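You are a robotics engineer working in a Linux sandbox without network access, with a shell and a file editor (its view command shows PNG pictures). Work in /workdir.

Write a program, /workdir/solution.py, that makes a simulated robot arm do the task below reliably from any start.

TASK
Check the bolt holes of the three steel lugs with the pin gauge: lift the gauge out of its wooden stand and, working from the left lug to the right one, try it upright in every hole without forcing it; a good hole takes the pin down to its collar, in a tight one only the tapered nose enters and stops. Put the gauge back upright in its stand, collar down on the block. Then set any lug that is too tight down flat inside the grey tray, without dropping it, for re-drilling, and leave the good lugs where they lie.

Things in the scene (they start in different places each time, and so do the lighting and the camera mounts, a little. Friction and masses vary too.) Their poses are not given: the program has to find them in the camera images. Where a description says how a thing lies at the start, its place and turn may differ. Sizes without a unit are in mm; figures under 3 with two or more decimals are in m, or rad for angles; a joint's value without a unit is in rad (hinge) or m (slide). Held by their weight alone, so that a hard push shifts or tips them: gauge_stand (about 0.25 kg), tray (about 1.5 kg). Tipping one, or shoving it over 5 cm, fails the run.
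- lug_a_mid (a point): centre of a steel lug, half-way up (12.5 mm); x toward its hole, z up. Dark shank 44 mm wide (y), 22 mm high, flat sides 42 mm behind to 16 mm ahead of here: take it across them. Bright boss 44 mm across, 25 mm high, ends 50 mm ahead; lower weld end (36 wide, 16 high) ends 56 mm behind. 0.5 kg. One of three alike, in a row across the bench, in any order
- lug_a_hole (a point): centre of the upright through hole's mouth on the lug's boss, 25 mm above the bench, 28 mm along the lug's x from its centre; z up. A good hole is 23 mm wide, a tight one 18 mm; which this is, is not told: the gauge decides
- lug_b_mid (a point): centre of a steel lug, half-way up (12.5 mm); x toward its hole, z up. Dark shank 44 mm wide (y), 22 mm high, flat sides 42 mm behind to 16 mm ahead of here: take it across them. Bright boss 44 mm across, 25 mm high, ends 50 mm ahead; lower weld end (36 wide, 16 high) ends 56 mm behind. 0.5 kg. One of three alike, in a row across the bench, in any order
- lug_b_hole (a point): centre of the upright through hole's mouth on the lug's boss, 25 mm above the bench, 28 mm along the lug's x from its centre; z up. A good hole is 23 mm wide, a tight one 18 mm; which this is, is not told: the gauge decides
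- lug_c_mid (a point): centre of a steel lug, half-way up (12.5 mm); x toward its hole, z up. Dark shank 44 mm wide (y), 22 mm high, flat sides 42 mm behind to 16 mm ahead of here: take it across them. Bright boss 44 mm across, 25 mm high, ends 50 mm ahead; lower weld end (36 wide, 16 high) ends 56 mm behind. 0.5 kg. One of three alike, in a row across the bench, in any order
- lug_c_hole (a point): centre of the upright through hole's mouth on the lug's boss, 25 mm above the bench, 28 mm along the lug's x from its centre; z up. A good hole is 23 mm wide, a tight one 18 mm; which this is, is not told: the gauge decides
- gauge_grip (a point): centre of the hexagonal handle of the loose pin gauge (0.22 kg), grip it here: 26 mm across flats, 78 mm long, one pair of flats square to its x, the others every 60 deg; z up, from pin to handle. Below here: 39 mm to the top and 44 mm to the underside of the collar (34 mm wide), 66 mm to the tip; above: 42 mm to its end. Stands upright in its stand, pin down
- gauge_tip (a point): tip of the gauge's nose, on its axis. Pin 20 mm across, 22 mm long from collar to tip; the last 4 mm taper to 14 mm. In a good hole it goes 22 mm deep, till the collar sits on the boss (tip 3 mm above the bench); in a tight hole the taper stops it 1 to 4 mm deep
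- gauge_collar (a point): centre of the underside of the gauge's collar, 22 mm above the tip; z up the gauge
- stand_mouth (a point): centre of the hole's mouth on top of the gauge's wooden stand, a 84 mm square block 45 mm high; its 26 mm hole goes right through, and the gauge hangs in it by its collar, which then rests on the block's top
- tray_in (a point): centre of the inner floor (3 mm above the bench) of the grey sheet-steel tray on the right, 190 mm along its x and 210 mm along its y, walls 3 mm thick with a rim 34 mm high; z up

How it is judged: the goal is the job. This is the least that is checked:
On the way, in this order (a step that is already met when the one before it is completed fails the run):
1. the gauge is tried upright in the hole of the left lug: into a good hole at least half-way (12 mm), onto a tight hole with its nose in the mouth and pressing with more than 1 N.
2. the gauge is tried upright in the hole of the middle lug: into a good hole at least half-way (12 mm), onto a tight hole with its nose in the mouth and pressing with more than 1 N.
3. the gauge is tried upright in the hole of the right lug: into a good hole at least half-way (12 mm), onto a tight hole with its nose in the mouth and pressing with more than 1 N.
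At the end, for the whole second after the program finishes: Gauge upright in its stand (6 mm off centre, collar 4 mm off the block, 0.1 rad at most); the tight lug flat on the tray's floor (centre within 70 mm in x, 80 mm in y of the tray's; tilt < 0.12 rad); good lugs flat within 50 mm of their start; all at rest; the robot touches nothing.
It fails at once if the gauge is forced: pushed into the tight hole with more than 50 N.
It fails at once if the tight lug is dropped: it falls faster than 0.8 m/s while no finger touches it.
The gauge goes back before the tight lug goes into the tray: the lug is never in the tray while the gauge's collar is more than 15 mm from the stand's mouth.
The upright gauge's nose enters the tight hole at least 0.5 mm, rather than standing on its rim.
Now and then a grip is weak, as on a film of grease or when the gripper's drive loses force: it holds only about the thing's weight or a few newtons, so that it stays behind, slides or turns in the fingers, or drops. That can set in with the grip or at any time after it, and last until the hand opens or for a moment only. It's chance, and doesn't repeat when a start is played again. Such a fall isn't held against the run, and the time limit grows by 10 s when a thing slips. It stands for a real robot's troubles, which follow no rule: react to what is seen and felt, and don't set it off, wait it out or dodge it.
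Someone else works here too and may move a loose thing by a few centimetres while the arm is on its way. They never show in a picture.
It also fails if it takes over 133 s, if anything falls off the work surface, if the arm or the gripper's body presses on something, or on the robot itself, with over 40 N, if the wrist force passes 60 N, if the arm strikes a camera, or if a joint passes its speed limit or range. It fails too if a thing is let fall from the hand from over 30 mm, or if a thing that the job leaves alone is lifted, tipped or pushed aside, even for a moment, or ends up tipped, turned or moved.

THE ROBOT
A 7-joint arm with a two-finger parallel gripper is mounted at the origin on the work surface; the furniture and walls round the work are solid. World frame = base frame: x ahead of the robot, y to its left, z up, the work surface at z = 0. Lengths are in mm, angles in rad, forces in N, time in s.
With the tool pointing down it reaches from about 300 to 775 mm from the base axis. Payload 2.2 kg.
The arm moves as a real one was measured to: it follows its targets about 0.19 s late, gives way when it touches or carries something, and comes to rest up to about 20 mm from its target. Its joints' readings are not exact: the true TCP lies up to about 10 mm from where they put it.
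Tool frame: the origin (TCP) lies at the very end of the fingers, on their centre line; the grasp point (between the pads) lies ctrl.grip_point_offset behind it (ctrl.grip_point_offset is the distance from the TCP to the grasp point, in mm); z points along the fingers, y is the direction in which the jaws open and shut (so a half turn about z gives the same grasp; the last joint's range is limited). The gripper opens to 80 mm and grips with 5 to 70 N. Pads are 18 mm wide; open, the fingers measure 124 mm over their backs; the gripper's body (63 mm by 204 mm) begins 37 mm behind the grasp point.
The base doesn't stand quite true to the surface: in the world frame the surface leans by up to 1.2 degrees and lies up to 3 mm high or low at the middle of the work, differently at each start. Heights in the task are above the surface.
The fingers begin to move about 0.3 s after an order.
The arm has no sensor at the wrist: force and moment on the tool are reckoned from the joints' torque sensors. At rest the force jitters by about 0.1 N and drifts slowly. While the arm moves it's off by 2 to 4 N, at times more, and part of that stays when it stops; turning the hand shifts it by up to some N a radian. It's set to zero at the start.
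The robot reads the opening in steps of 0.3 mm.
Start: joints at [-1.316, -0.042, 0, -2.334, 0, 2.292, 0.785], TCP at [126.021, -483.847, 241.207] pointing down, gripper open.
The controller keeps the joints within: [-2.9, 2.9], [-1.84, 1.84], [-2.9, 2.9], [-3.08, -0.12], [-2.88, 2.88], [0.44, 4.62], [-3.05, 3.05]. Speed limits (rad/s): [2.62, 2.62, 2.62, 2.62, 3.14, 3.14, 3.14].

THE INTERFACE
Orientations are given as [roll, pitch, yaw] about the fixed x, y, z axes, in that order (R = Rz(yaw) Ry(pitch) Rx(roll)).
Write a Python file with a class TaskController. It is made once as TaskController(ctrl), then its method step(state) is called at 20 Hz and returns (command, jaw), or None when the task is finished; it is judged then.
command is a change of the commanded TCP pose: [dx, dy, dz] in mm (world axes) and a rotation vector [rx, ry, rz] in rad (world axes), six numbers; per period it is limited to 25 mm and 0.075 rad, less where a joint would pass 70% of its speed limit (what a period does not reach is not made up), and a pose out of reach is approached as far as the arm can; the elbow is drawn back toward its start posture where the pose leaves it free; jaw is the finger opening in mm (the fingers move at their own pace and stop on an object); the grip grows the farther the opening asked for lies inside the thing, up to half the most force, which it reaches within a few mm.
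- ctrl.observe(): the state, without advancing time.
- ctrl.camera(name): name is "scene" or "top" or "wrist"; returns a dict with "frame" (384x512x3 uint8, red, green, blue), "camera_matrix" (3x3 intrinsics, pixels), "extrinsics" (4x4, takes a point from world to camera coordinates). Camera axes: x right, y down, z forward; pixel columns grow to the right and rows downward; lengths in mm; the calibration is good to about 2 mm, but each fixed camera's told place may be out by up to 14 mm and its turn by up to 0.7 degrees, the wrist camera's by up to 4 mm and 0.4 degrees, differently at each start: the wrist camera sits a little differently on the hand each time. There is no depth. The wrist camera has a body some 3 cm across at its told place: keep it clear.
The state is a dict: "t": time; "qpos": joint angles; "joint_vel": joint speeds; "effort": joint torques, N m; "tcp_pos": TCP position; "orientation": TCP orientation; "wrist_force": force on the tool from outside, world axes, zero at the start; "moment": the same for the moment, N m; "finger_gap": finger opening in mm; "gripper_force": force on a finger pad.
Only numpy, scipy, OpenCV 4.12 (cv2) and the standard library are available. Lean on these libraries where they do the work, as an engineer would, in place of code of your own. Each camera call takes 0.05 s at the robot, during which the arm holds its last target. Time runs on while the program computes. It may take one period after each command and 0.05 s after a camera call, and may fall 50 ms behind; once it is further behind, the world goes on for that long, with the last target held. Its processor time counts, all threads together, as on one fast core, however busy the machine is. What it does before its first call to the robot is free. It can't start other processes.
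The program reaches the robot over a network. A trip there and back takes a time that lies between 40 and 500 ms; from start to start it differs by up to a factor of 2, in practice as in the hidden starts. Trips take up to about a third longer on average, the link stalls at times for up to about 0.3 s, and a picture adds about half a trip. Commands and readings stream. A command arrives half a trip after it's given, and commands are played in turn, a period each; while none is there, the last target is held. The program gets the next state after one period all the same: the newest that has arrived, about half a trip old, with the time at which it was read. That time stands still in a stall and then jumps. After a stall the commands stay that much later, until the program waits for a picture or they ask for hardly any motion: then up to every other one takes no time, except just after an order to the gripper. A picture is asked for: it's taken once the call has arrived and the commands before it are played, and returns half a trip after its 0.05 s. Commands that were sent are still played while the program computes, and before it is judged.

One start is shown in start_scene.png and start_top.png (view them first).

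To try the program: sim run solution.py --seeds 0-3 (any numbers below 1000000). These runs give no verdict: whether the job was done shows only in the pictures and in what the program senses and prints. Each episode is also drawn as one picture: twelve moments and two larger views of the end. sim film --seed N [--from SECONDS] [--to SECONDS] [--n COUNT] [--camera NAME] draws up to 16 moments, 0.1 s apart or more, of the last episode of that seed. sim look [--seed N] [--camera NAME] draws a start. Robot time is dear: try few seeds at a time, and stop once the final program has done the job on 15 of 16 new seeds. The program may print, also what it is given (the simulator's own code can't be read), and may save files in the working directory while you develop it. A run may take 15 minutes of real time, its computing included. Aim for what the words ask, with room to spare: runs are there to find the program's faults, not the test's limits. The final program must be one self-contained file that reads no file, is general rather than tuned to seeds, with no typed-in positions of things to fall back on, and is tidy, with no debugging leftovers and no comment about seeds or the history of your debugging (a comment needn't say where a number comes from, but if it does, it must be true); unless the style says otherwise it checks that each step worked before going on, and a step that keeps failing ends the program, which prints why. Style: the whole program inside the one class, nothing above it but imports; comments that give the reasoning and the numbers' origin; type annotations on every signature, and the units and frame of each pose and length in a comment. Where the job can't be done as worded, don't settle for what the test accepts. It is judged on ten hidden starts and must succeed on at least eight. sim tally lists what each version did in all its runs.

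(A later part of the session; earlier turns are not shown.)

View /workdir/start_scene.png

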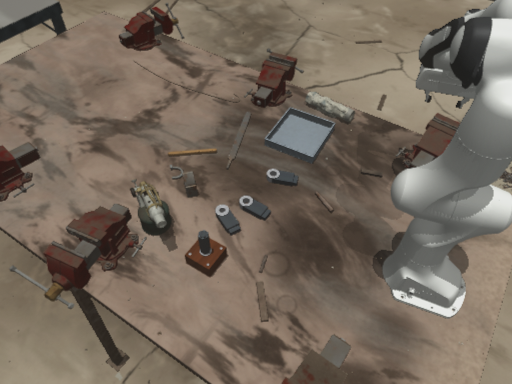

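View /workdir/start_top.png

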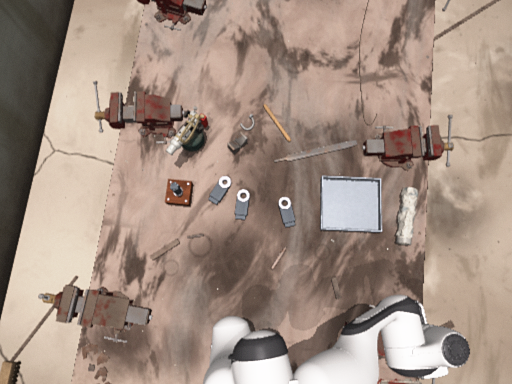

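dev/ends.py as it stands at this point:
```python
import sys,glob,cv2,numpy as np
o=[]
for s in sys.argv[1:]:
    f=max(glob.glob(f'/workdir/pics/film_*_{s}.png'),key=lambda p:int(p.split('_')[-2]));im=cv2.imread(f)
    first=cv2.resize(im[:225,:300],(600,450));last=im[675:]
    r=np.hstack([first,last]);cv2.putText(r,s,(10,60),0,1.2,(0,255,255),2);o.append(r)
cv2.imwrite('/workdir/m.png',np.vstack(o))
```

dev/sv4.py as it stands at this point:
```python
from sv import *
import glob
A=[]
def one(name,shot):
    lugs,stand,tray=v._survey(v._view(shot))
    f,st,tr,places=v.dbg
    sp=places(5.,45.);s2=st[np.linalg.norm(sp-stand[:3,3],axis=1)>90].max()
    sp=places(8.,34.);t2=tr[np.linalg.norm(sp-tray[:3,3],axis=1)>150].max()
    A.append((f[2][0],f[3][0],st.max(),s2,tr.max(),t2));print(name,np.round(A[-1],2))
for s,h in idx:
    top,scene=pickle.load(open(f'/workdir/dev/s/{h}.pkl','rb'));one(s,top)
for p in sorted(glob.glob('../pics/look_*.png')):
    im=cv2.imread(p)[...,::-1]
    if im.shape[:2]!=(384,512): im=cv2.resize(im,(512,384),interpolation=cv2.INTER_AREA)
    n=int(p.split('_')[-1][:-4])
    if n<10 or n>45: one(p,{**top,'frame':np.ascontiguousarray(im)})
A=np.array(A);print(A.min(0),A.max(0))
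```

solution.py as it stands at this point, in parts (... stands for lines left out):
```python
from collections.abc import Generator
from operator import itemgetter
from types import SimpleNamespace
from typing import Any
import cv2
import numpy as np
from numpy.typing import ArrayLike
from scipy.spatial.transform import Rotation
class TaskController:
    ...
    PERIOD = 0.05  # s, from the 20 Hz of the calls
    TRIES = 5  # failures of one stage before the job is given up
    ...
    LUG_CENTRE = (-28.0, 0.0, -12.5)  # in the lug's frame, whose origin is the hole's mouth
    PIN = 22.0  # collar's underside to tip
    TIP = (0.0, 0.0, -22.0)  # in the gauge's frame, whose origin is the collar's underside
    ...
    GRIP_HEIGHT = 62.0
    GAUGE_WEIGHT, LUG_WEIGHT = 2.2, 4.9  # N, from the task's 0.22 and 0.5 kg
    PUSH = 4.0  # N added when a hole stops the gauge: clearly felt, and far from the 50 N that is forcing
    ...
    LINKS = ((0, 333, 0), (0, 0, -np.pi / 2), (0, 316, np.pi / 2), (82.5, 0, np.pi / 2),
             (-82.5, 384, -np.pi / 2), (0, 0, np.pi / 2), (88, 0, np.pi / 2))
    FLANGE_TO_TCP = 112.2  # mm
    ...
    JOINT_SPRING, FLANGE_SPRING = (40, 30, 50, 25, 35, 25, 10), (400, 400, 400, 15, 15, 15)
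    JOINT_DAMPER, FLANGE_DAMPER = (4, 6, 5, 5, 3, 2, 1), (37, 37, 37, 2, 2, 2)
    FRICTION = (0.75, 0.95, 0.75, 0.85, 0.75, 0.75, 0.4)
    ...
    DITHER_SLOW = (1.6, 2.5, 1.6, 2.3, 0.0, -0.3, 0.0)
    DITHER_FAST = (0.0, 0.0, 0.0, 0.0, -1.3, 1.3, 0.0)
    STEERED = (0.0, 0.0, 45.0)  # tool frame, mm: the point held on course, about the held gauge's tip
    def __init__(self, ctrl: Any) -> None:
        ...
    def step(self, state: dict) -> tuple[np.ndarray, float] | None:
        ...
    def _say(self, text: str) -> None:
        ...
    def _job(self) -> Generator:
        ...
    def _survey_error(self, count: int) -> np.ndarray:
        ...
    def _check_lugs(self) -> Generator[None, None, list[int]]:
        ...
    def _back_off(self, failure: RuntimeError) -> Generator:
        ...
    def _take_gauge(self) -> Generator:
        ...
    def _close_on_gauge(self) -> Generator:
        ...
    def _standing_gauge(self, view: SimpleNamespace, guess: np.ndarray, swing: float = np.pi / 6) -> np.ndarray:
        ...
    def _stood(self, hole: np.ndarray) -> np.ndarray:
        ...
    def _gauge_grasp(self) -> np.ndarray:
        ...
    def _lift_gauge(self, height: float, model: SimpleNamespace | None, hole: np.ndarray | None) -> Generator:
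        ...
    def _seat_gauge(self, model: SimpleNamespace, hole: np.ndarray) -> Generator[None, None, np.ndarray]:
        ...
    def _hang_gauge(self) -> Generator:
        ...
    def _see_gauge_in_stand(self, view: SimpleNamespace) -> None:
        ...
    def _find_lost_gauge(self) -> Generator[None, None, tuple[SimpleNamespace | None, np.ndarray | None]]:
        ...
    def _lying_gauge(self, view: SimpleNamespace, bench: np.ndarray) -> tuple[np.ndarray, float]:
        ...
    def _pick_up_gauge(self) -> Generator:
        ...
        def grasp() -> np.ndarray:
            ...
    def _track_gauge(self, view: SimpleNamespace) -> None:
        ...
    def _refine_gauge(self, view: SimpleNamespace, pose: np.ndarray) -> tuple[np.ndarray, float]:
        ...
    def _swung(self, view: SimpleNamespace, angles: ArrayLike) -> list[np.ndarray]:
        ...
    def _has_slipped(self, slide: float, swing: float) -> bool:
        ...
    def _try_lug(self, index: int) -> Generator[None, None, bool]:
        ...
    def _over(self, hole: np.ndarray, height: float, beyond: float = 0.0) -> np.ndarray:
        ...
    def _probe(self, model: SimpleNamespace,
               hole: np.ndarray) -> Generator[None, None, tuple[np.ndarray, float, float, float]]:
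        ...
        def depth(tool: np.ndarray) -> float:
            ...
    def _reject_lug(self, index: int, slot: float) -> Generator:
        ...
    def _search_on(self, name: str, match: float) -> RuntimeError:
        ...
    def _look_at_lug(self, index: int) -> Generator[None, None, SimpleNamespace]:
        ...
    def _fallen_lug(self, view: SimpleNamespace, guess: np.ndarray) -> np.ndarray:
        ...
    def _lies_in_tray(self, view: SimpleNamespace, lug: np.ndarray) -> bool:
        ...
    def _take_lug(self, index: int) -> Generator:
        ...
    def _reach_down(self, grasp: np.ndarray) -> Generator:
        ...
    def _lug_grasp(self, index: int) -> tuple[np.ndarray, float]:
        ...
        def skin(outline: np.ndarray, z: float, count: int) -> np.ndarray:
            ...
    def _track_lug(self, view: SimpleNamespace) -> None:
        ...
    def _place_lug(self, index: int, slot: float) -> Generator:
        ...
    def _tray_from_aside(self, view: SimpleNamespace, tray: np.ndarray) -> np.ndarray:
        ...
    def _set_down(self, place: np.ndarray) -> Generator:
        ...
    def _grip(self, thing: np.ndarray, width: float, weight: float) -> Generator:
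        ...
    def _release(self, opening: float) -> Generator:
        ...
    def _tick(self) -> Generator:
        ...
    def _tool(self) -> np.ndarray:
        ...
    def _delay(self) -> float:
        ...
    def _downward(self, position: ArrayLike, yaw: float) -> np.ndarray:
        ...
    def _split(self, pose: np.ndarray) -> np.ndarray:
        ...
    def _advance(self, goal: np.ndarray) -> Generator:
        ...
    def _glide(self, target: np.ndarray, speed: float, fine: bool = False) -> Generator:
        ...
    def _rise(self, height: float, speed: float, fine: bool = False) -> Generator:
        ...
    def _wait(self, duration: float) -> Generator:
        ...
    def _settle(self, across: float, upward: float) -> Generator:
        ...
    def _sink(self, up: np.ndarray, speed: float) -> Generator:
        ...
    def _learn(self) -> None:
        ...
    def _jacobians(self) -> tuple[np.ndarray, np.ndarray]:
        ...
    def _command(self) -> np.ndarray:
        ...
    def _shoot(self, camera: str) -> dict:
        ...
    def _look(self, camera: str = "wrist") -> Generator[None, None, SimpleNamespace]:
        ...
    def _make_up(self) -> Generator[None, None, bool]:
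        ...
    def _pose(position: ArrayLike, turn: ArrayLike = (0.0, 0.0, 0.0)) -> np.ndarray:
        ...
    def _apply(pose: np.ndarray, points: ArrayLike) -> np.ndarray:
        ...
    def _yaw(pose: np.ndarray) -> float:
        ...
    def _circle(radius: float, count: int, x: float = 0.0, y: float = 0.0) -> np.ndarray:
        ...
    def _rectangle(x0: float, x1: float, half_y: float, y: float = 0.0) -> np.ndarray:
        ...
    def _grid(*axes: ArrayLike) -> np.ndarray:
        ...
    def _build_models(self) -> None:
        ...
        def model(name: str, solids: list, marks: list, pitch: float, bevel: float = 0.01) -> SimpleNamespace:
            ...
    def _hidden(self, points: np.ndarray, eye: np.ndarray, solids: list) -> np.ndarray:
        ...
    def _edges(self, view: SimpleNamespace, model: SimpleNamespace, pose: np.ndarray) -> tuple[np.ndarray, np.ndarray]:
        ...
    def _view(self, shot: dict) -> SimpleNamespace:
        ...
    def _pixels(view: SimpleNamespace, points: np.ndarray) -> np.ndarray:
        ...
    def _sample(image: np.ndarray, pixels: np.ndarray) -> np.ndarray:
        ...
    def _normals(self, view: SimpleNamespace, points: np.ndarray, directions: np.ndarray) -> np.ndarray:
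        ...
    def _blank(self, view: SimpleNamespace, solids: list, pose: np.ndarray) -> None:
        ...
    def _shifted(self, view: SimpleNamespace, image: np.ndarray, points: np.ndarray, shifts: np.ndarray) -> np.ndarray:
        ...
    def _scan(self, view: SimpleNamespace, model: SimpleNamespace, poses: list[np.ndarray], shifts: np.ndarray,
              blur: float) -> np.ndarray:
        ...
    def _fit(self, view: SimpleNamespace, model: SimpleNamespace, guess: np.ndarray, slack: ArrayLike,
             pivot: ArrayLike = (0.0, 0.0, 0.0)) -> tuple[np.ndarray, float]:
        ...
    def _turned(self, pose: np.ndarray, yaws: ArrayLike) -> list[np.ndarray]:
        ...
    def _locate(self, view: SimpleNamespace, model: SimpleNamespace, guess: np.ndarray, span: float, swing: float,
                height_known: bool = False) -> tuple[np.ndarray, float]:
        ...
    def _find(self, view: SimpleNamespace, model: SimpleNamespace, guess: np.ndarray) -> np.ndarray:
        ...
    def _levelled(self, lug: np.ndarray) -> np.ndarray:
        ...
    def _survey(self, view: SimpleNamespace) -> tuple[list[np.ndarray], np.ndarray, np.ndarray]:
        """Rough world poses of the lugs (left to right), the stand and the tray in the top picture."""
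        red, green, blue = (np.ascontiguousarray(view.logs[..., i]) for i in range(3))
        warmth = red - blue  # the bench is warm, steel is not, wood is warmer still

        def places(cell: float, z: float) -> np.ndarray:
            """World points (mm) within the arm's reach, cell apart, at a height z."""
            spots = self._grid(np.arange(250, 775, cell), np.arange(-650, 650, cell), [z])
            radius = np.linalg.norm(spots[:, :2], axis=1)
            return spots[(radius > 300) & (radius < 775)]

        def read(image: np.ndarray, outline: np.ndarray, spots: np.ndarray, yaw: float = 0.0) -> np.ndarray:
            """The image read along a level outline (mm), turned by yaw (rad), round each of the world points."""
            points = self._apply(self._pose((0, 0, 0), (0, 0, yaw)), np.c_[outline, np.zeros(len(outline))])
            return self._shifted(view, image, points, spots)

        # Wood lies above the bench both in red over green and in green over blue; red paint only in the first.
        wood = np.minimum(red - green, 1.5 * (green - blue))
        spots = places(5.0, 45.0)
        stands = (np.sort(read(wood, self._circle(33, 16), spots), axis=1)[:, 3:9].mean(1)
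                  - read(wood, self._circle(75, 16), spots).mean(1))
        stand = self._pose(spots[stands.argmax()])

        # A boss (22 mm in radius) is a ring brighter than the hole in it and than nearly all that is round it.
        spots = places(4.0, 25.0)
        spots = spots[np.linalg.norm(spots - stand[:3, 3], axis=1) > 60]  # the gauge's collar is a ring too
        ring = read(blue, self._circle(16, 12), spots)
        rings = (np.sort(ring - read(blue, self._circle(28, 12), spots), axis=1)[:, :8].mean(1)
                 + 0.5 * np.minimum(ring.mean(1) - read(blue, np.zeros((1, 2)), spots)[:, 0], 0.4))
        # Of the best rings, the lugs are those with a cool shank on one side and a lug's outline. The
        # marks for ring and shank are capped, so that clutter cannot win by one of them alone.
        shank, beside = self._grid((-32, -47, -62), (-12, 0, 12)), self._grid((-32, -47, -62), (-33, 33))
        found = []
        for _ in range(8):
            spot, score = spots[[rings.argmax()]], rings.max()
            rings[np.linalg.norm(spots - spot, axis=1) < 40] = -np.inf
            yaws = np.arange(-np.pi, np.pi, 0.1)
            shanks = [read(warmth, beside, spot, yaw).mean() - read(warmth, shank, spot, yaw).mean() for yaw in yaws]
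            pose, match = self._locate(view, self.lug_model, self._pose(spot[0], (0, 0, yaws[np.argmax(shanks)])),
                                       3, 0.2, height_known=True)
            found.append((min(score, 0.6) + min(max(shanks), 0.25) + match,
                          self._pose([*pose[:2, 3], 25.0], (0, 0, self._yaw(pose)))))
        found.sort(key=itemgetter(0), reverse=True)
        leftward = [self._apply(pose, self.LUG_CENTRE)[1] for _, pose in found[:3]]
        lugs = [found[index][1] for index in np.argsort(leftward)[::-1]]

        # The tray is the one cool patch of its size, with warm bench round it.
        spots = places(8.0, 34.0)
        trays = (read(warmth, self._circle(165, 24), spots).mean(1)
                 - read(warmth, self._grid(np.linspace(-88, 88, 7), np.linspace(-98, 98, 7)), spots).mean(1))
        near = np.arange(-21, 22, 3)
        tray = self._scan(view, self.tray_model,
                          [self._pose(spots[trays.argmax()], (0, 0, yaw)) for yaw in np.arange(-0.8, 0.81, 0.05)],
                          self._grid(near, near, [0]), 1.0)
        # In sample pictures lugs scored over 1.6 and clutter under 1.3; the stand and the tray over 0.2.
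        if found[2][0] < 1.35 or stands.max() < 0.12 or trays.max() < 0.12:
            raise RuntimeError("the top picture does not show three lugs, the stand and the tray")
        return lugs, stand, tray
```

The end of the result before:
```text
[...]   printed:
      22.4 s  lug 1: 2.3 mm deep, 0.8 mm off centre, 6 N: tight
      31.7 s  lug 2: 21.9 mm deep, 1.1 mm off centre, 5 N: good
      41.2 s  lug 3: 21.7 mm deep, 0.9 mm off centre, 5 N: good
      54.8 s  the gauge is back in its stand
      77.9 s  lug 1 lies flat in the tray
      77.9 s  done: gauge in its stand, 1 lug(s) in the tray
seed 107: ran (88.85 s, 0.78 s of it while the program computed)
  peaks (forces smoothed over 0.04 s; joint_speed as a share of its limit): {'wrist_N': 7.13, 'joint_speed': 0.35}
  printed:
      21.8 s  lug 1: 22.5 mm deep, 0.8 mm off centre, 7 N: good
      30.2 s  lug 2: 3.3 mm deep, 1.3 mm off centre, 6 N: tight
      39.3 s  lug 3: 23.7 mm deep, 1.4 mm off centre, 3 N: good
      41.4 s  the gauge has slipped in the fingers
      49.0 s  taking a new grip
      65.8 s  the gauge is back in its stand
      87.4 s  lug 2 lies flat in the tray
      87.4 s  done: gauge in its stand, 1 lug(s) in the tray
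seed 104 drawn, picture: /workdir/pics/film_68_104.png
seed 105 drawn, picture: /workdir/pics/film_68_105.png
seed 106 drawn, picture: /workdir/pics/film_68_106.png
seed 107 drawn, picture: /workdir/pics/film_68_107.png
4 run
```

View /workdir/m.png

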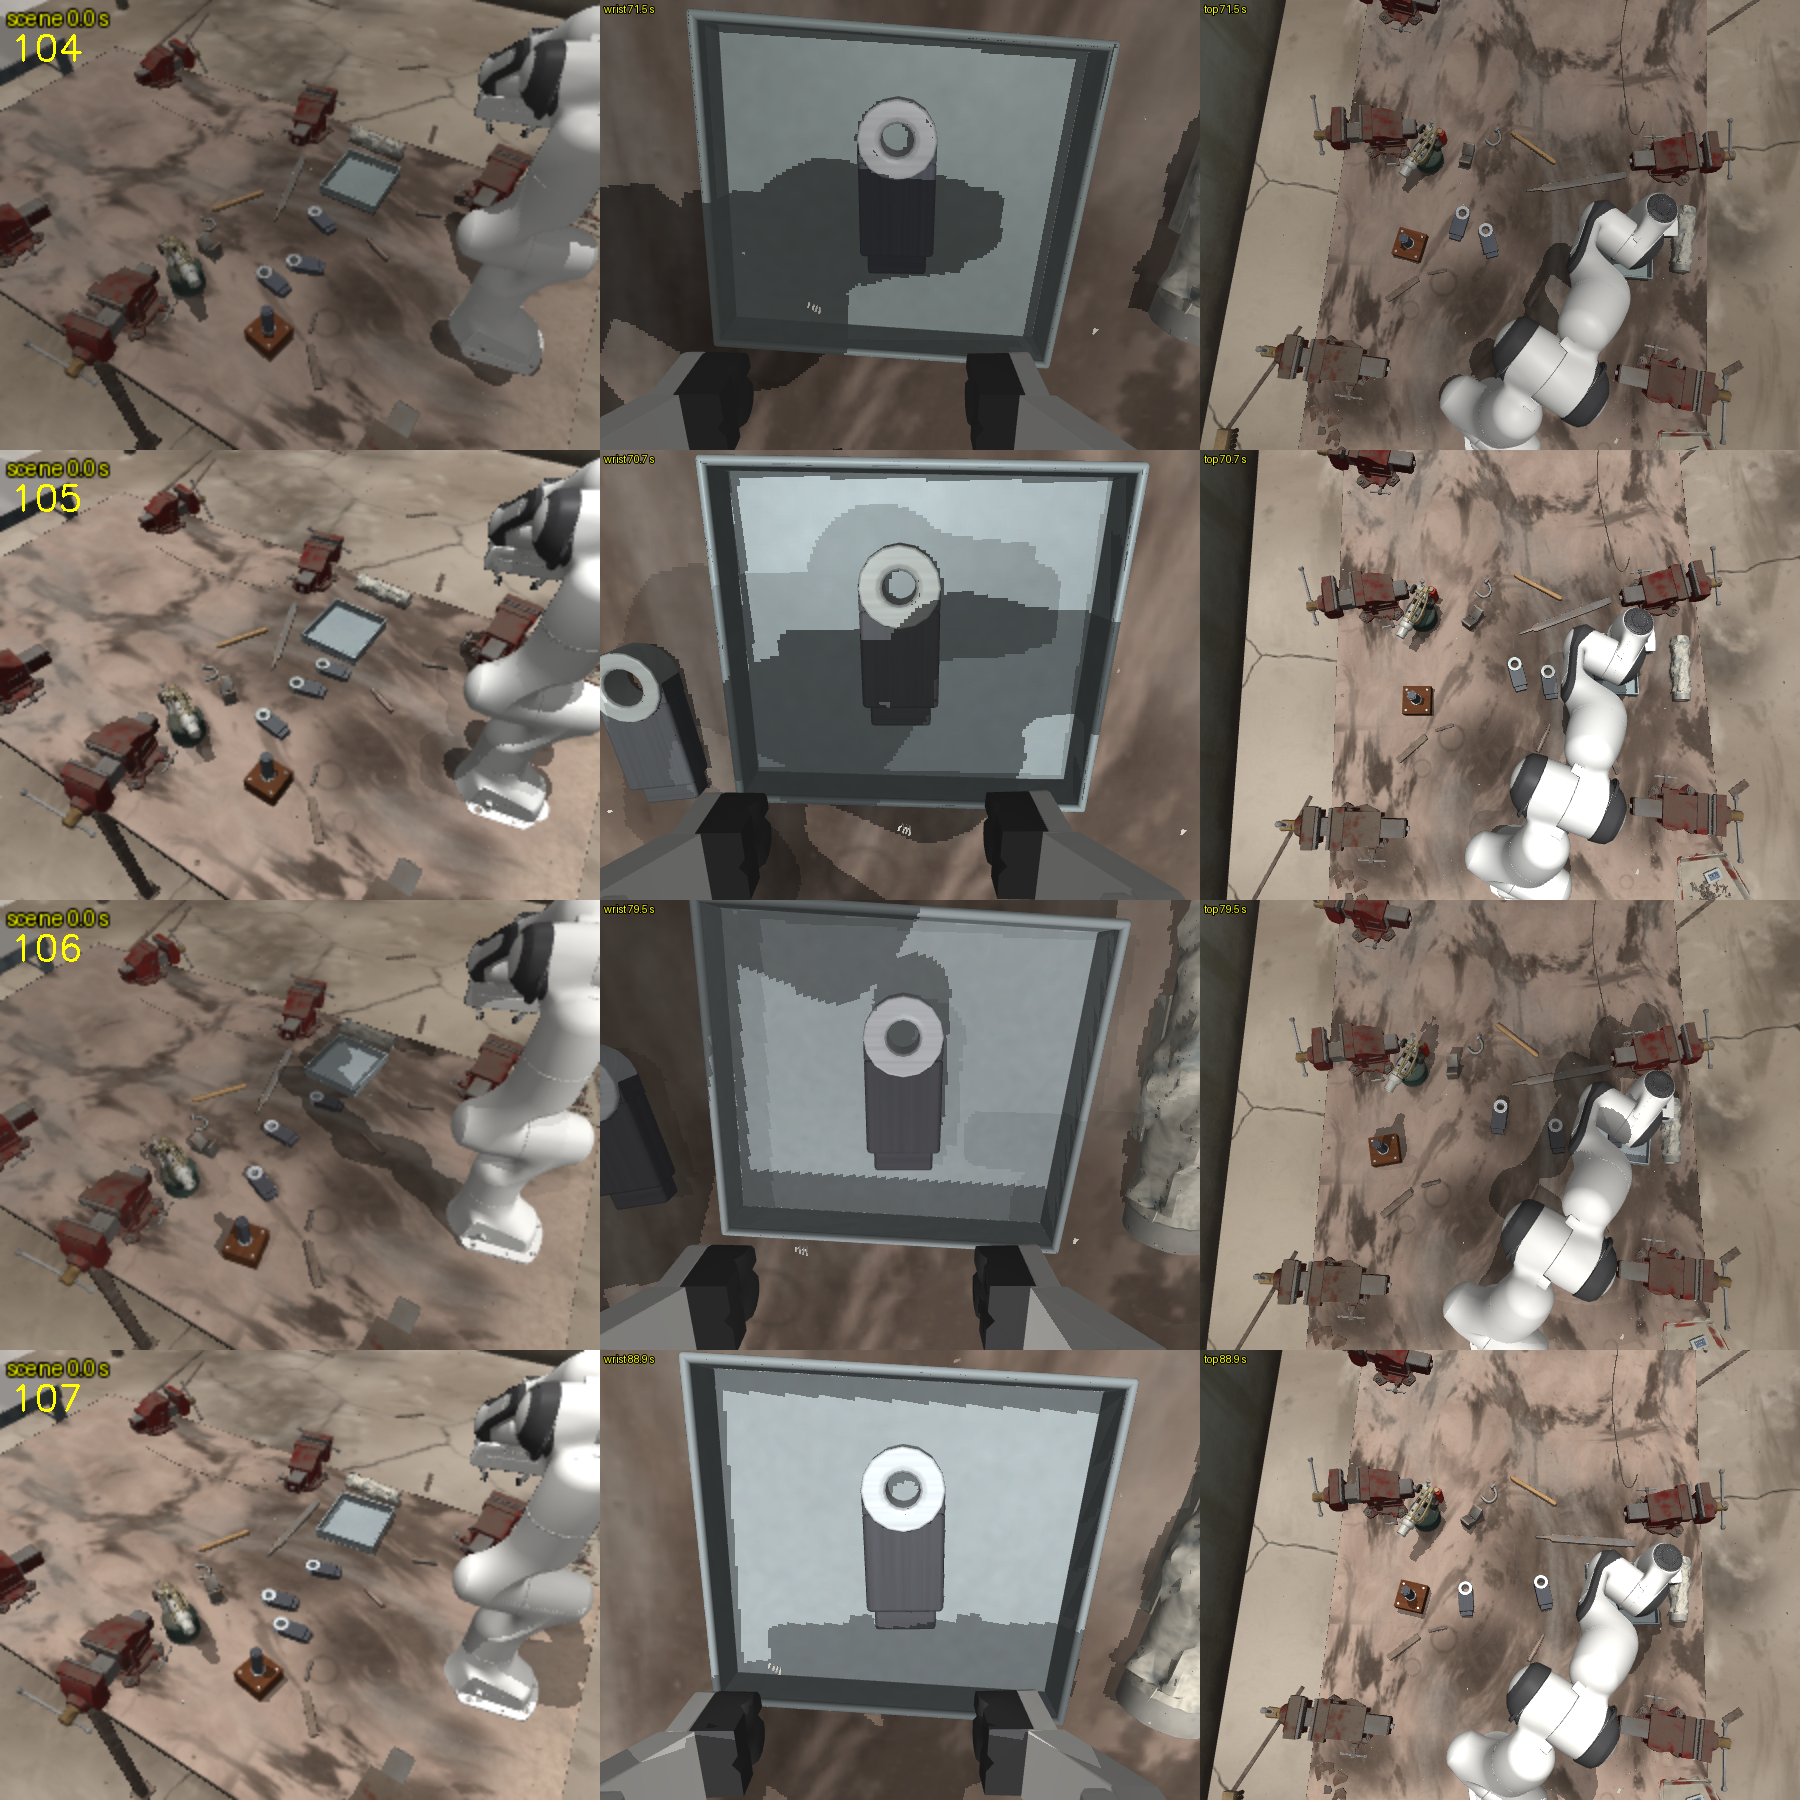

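```bash
cd /workdir && sim run solution.py --seeds 108-111 && python3 dev/ends.py 108 109 110 111
```

View /workdir/m.png

```text
seed 108: ran (74.17 s, 0.97 s of it while the program computed)
  peaks (forces smoothed over 0.04 s; joint_speed as a share of its limit): {'wrist_N': 8.84, 'joint_speed': 0.42}; upsets: ['lug_b was moved 27 mm at 4.0 s']
  printed:
      20.8 s  lug 1: 20.4 mm deep, 0.8 mm off centre, 5 N: good
      31.4 s  lug 2: 3.1 mm deep, 0.9 mm off centre, 11 N: tight
      39.3 s  lug 3: 21.4 mm deep, 0.6 mm off centre, 5 N: good
      52.2 s  the gauge is back in its stand
      72.7 s  lug 2 lies flat in the tray
      72.7 s  done: gauge in its stand, 1 lug(s) in the tray
seed 109: ran (77.15 s, 0.85 s of it while the program computed)
  peaks (forces smoothed over 0.04 s; joint_speed as a share of its limit): {'wrist_N': 9.3, 'joint_speed': 0.37}
  printed:
      21.7 s  lug 1: 2.7 mm deep, 0.8 mm off centre, 7 N: tight
      30.6 s  lug 2: 22.1 mm deep, 1.1 mm off centre, 6 N: good
      39.7 s  lug 3: 22.2 mm deep, 0.6 mm off centre, 4 N: good
      54.0 s  the gauge is back in its stand
      75.7 s  lug 1 lies flat in the tray
      75.7 s  done: gauge in its stand, 1 lug(s) in the tray
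seed 110: ran (73.0 s, 1.03 s of it while the program computed)
  peaks (forces smoothed over 0.04 s; joint_speed as a share of its limit): {'wrist_N': 8.17, 'joint_speed': 0.42}
  printed:
      20.2 s  lug 1: 1.7 mm deep, 0.7 mm off centre, 9 N: tight
      28.4 s  lug 2: 19.4 mm deep, 0.9 mm off centre, 5 N: good
      37.4 s  lug 3: 20.7 mm deep, 1.1 mm off centre, 6 N: good
      50.9 s  the gauge is back in its stand
      71.6 s  lug 1 lies flat in the tray
      71.6 s  done: gauge in its stand, 1 lug(s) in the tray
seed 111: ran (68.24 s, 1.06 s of it while the program computed)
  peaks (forces smoothed over 0.04 s; joint_speed as a share of its limit): {'wrist_N': 9.24, 'joint_speed': 0.41}
  printed:
      20.1 s  lug 1: 2.4 mm deep, 0.7 mm off centre, 12 N: tight
      28.2 s  lug 2: 21.8 mm deep, 0.6 mm off centre, 6 N: good
      36.1 s  lug 3: 20.8 mm deep, 0.4 mm off centre, 5 N: good
      48.6 s  the gauge is back in its stand
      66.8 s  lug 1 lies flat in the tray
      66.8 s  done: gauge in its stand, 1 lug(s) in the tray
seed 108 drawn, picture: /workdir/pics/film_72_108.png
seed 109 drawn, picture: /workdir/pics/film_72_109.png
seed 110 drawn, picture: /workdir/pics/film_72_110.png
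seed 111 drawn, picture: /workdir/pics/film_72_111.png
4 run
```

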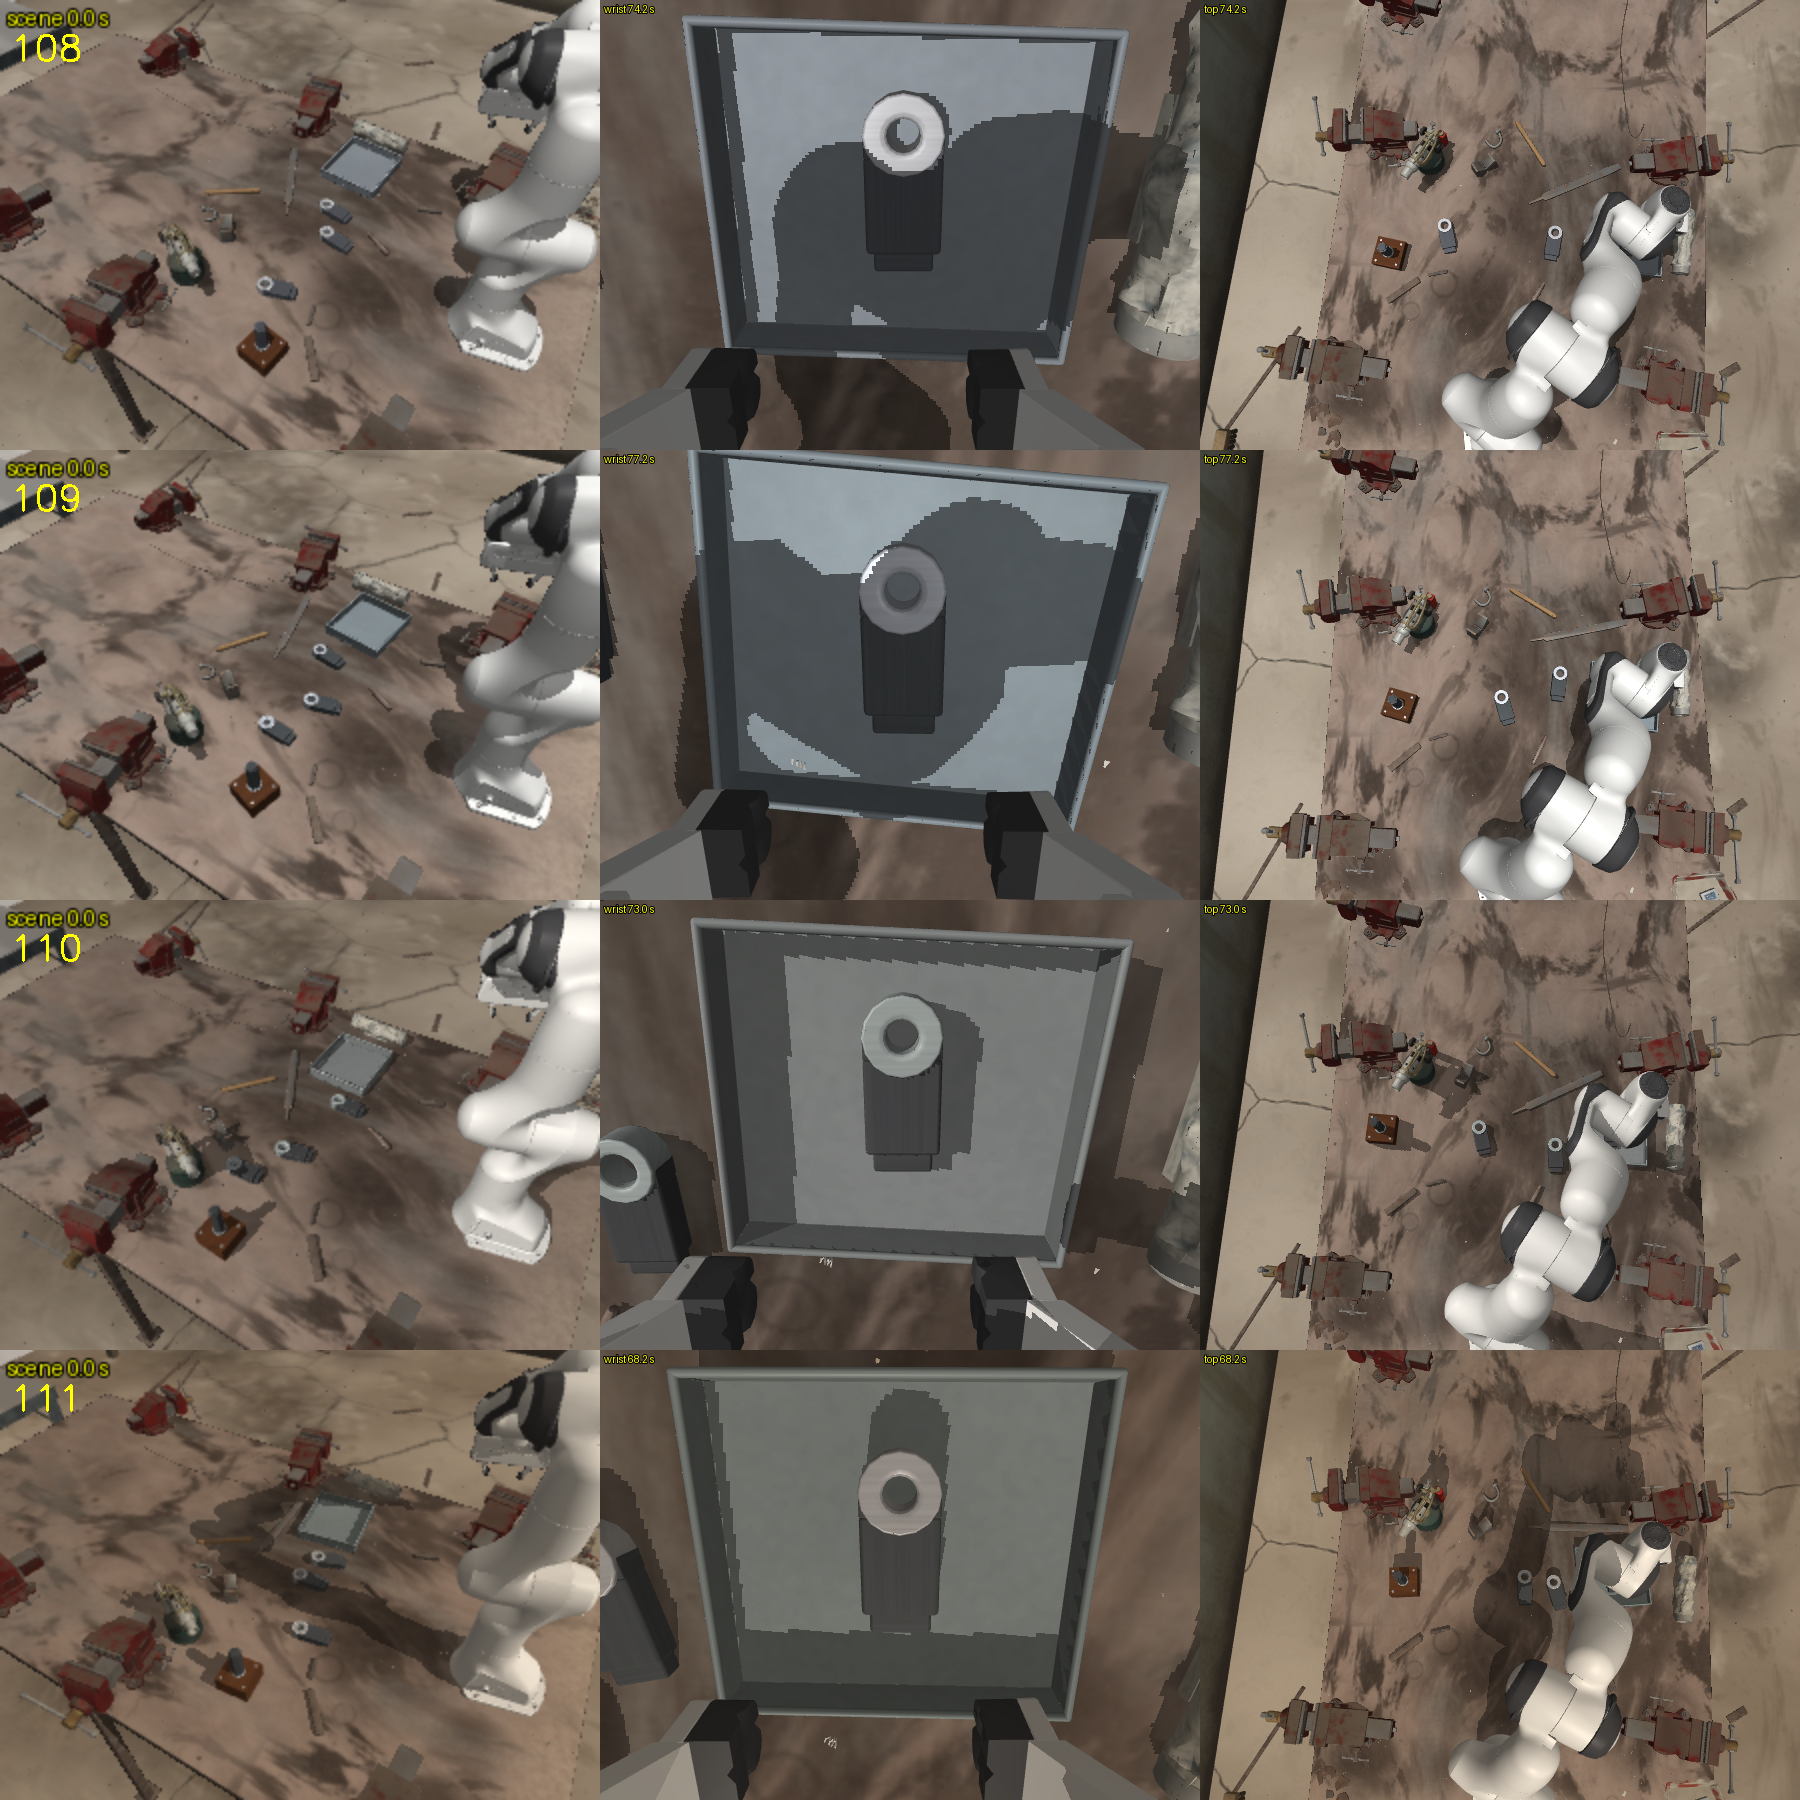

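```bash
cd /workdir && sim run solution.py --seeds 112-115 && python3 dev/ends.py 112 113 114 115
```

View /workdir/m.png

```text
seed 112: ran (76.58 s, 0.92 s of it while the program computed)
  peaks (forces smoothed over 0.04 s; joint_speed as a share of its limit): {'wrist_N': 10.45, 'joint_speed': 0.38}
  printed:
      22.1 s  lug 1: 22.1 mm deep, 1.0 mm off centre, 6 N: good
      31.6 s  lug 2: 22.0 mm deep, 1.3 mm off centre, 7 N: good
      41.0 s  lug 3: 2.4 mm deep, 0.8 mm off centre, 7 N: tight
      53.9 s  the gauge is back in its stand
      75.0 s  lug 3 lies flat in the tray
      75.0 s  done: gauge in its stand, 1 lug(s) in the tray
seed 113: ran (73.95 s, 1.26 s of it while the program computed)
  peaks (forces smoothed over 0.04 s; joint_speed as a share of its limit): {'wrist_N': 8.33, 'joint_speed': 0.3}
  printed:
      20.8 s  lug 1: 21.6 mm deep, 1.1 mm off centre, 7 N: good
      29.7 s  lug 2: 21.1 mm deep, 0.6 mm off centre, 5 N: good
      39.2 s  lug 3: 3.4 mm deep, 0.7 mm off centre, 8 N: tight
      52.0 s  the gauge is back in its stand
      72.4 s  lug 3 lies flat in the tray
      72.4 s  done: gauge in its stand, 1 lug(s) in the tray
seed 114: ran (76.14 s, 1.26 s of it while the program computed)
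  peaks (forces smoothed over 0.04 s; joint_speed as a share of its limit): {'wrist_N': 8.34, 'joint_speed': 0.35}
  printed:
      21.4 s  lug 1: 2.7 mm deep, 0.7 mm off centre, 7 N: tight
      29.9 s  lug 2: 22.0 mm deep, 0.4 mm off centre, 6 N: good
      39.3 s  lug 3: 22.1 mm deep, 0.3 mm off centre, 4 N: good
      53.0 s  the gauge is back in its stand
      74.6 s  lug 1 lies flat in the tray
      74.6 s  done: gauge in its stand, 1 lug(s) in the tray
seed 115: ran (71.1 s, 1.3 s of it while the program computed)
  peaks (forces smoothed over 0.04 s; joint_speed as a share of its limit): {'wrist_N': 12.56, 'joint_speed': 0.29}
  printed:
      20.5 s  lug 1: 21.6 mm deep, 1.2 mm off centre, 8 N: good
      29.3 s  lug 2: 22.1 mm deep, 1.2 mm off centre, 6 N: good
      37.9 s  lug 3: 3.3 mm deep, 0.8 mm off centre, 8 N: tight
      50.0 s  the gauge is back in its stand
      69.6 s  lug 3 lies flat in the tray
      69.6 s  done: gauge in its stand, 1 lug(s) in the tray
seed 112 drawn, picture: /workdir/pics/film_76_112.png
seed 113 drawn, picture: /workdir/pics/film_76_113.png
seed 114 drawn, picture: /workdir/pics/film_76_114.png
seed 115 drawn, picture: /workdir/pics/film_76_115.png
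4 run
```

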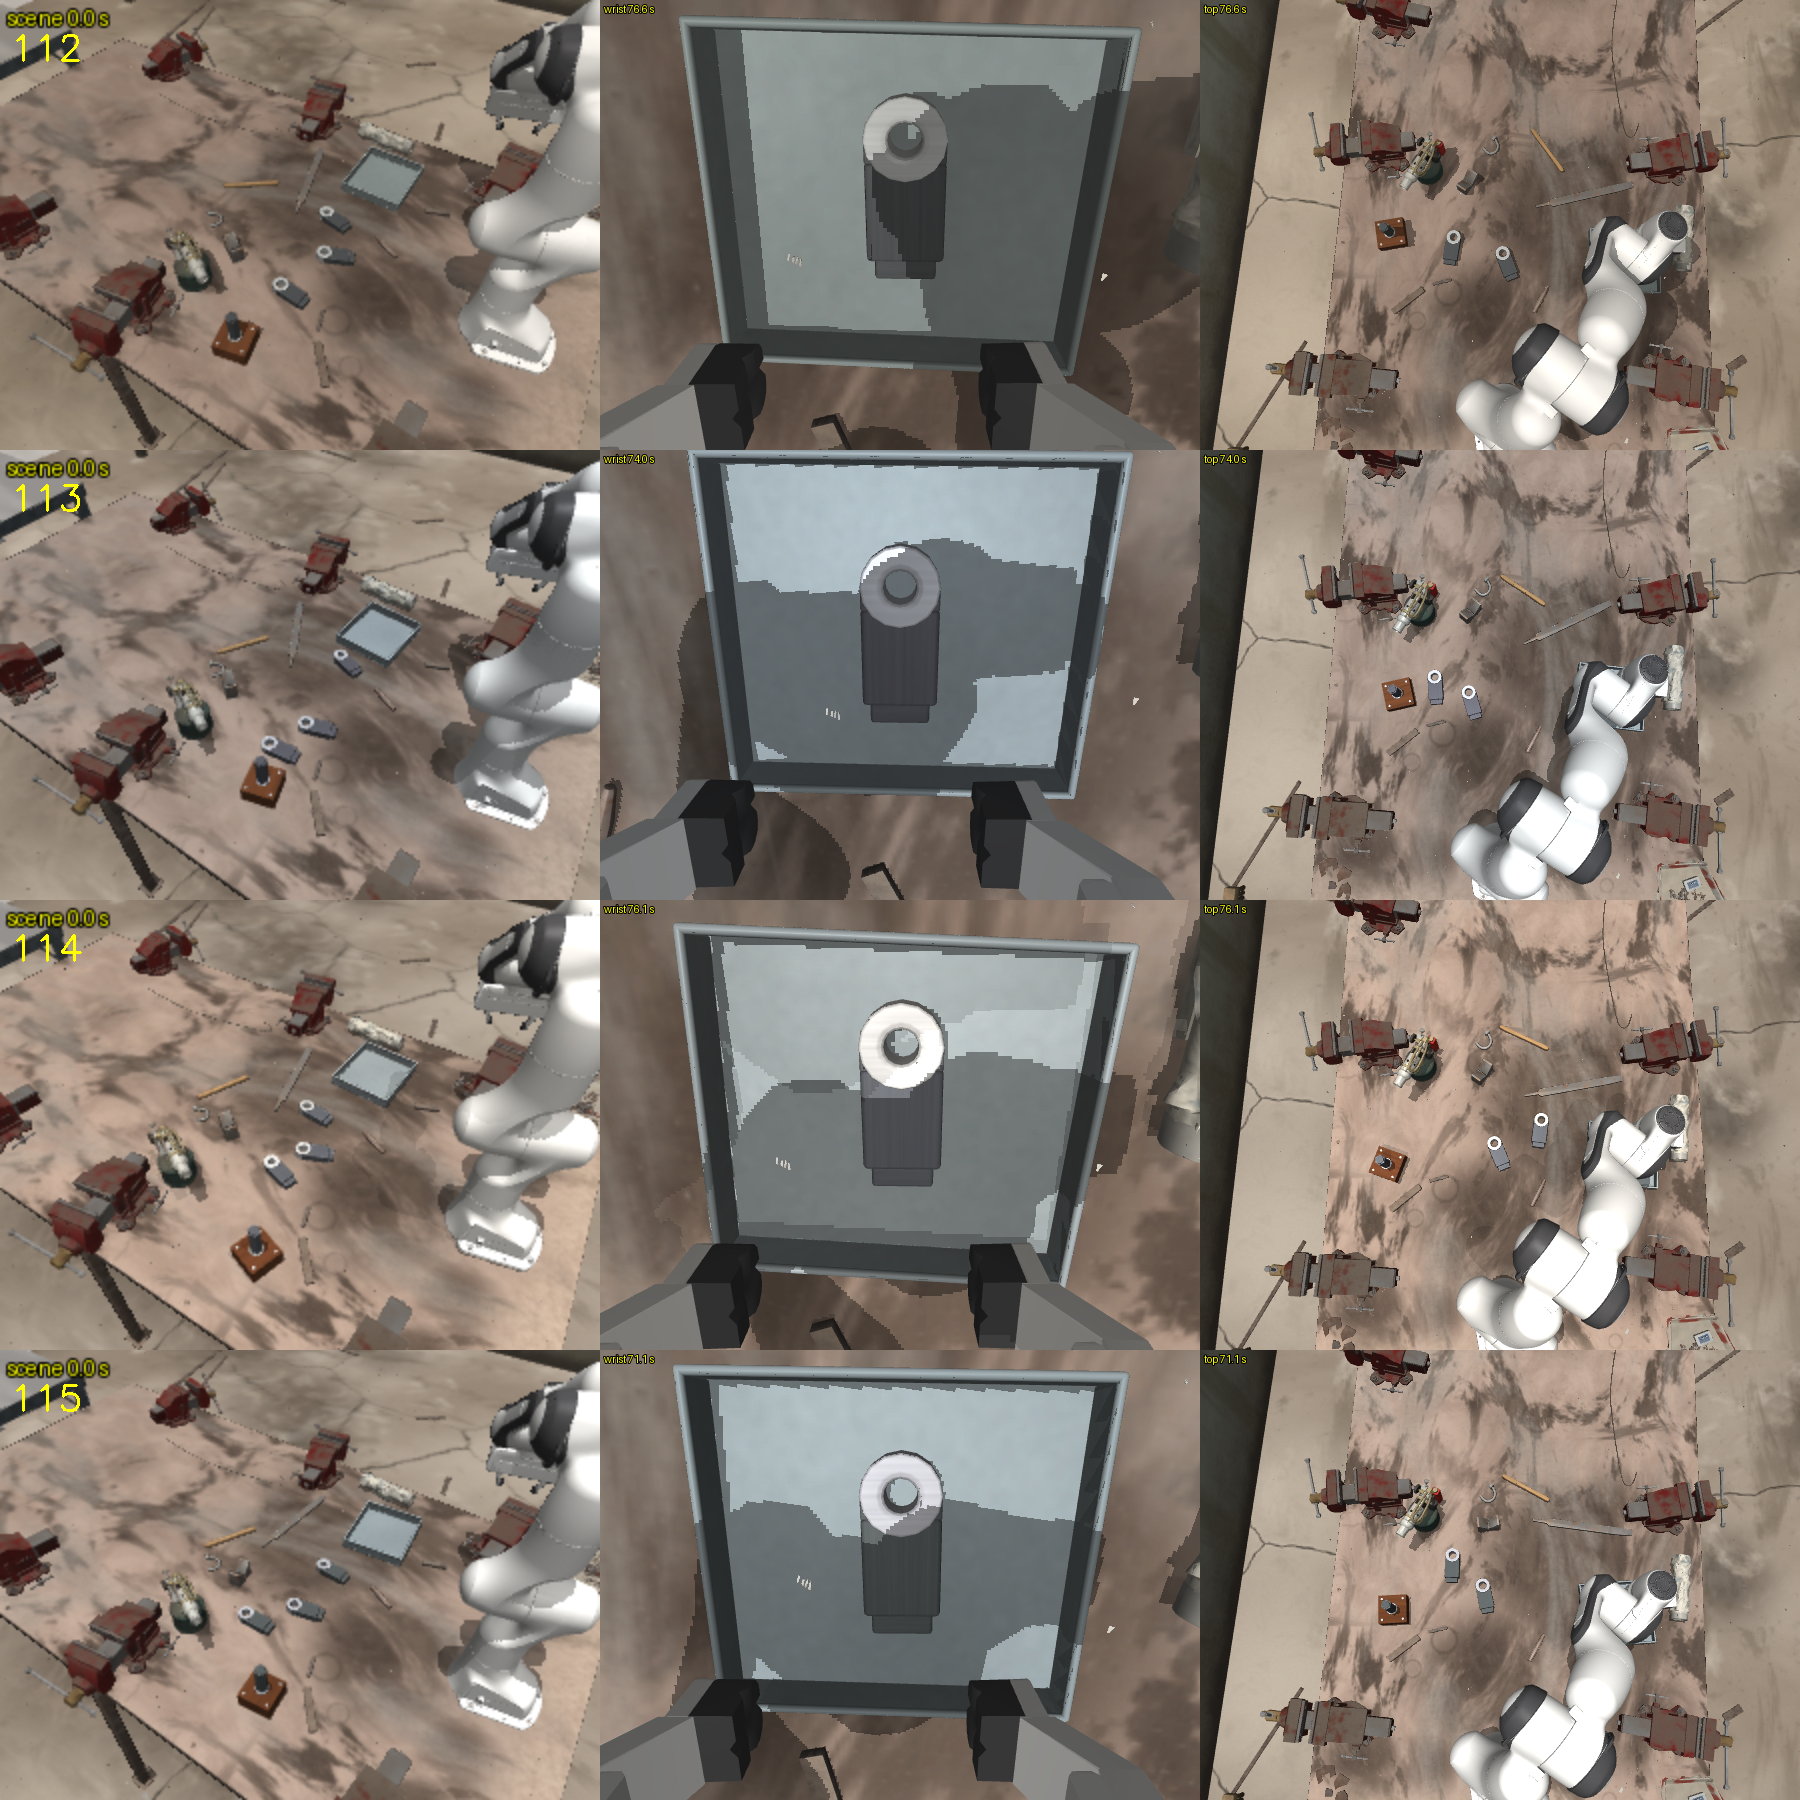

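```bash
cd /workdir && md5sum solution.py; sim tally; for s in 106 110 111; do sim look --seed $s --camera top; done; python3 - <<'E'
import sys,glob,pickle,cv2,numpy as np,os
src=open('solution.py').read().replace("        if found[2][0] < 1.35","        print([round(float(f[0]),2) for f in found[:5]],round(float(stands.max()),2),round(float(trays.max()),2))\n        if found[2][0] < 1.35")
ns={};exec(src,ns);T=ns['TaskController'];v=T.__new__(T);v._build_models()
top,_=pickle.load(open('dev/s/1f5f.pkl','rb'))
for p in sorted(glob.glob('pics/look_*.png'),key=os.path.getmtime)[-3:]:
    print(p,end=' ')
    try: v._survey(v._view({**top,'frame':np.ascontiguousarray(cv2.imread(p)[...,::-1])}))
    except RuntimeError as e: print(e)
E
grep -n -i -E "seed|debug|dbg|open\(|print\(" solution.py
```

```text
41ceb6cd4ee5a0bb96f332ccdb97ee2a  solution.py
version 1, dev/p1.py: 1 runs, on seeds 1; peak wrist force 2 N, highest fall 0 mm, largest shift of a thing to be left alone 0 mm
version 2, dev/p2.py: 1 runs, on seeds 1; peak wrist force 4 N, highest fall 0 mm, largest shift of a thing to be left alone 0 mm
version 3, dev/rec.py: 2 runs, on seeds 1-2; peak wrist force 16 N, highest fall 0 mm, largest shift of a thing to be left alone 6 mm
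version 4, dev/rec.py: 8 runs, on seeds 2-6; peak wrist force 14 N, highest fall 0 mm, largest shift of a thing to be left alone 3 mm
version 5, dev/inj_D.py: 3 runs, on seeds 10; peak wrist force 8 N, highest fall 49 mm, largest shift of a thing to be left alone 10 mm
version 6, dev/inj_C.py: 2 runs, on seeds 9; peak wrist force 9 N, highest fall 40 mm, largest shift of a thing to be left alone 2 mm
version 7, dev/inj_B.py: 1 runs, on seeds 8; peak wrist force 8 N, highest fall 1 mm, largest shift of a thing to be left alone 2 mm
version 8, dev/inj_A.py: 2 runs, on seeds 7,42; peak wrist force 7 N, highest fall 12 mm, largest shift of a thing to be left alone 1 mm
version 9, dev/inj_R.py: 4 runs, on seeds 11-12,30; peak wrist force 61 N, highest fall 0 mm, largest shift of a thing to be left alone 157 mm
version 10, dev/snap.py: 36 runs, on seeds 11-46; peak wrist force 0 N, highest fall 0 mm, largest shift of a thing to be left alone 0 mm
version 11, solution.py as it stands: 16 runs, on seeds 100-115; peak wrist force 13 N, highest fall 0 mm, largest shift of a thing to be left alone 2 mm
picture: /workdir/pics/look_49.png
picture: /workdir/pics/look_50.png
picture: /workdir/pics/look_51.png
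pics/look_49.png [1.78, 1.76, 1.68, 0.97, 0.9] 0.35 0.25
pics/look_50.png [1.75, 1.73, 1.49, 1.07, 1.01] 0.33 0.24
pics/look_51.png [1.77, 1.72, 1.72, 1.11, 0.89] 0.32 0.26
111:        print(f"{self.state['t']:6.1f} s  {text}")
```

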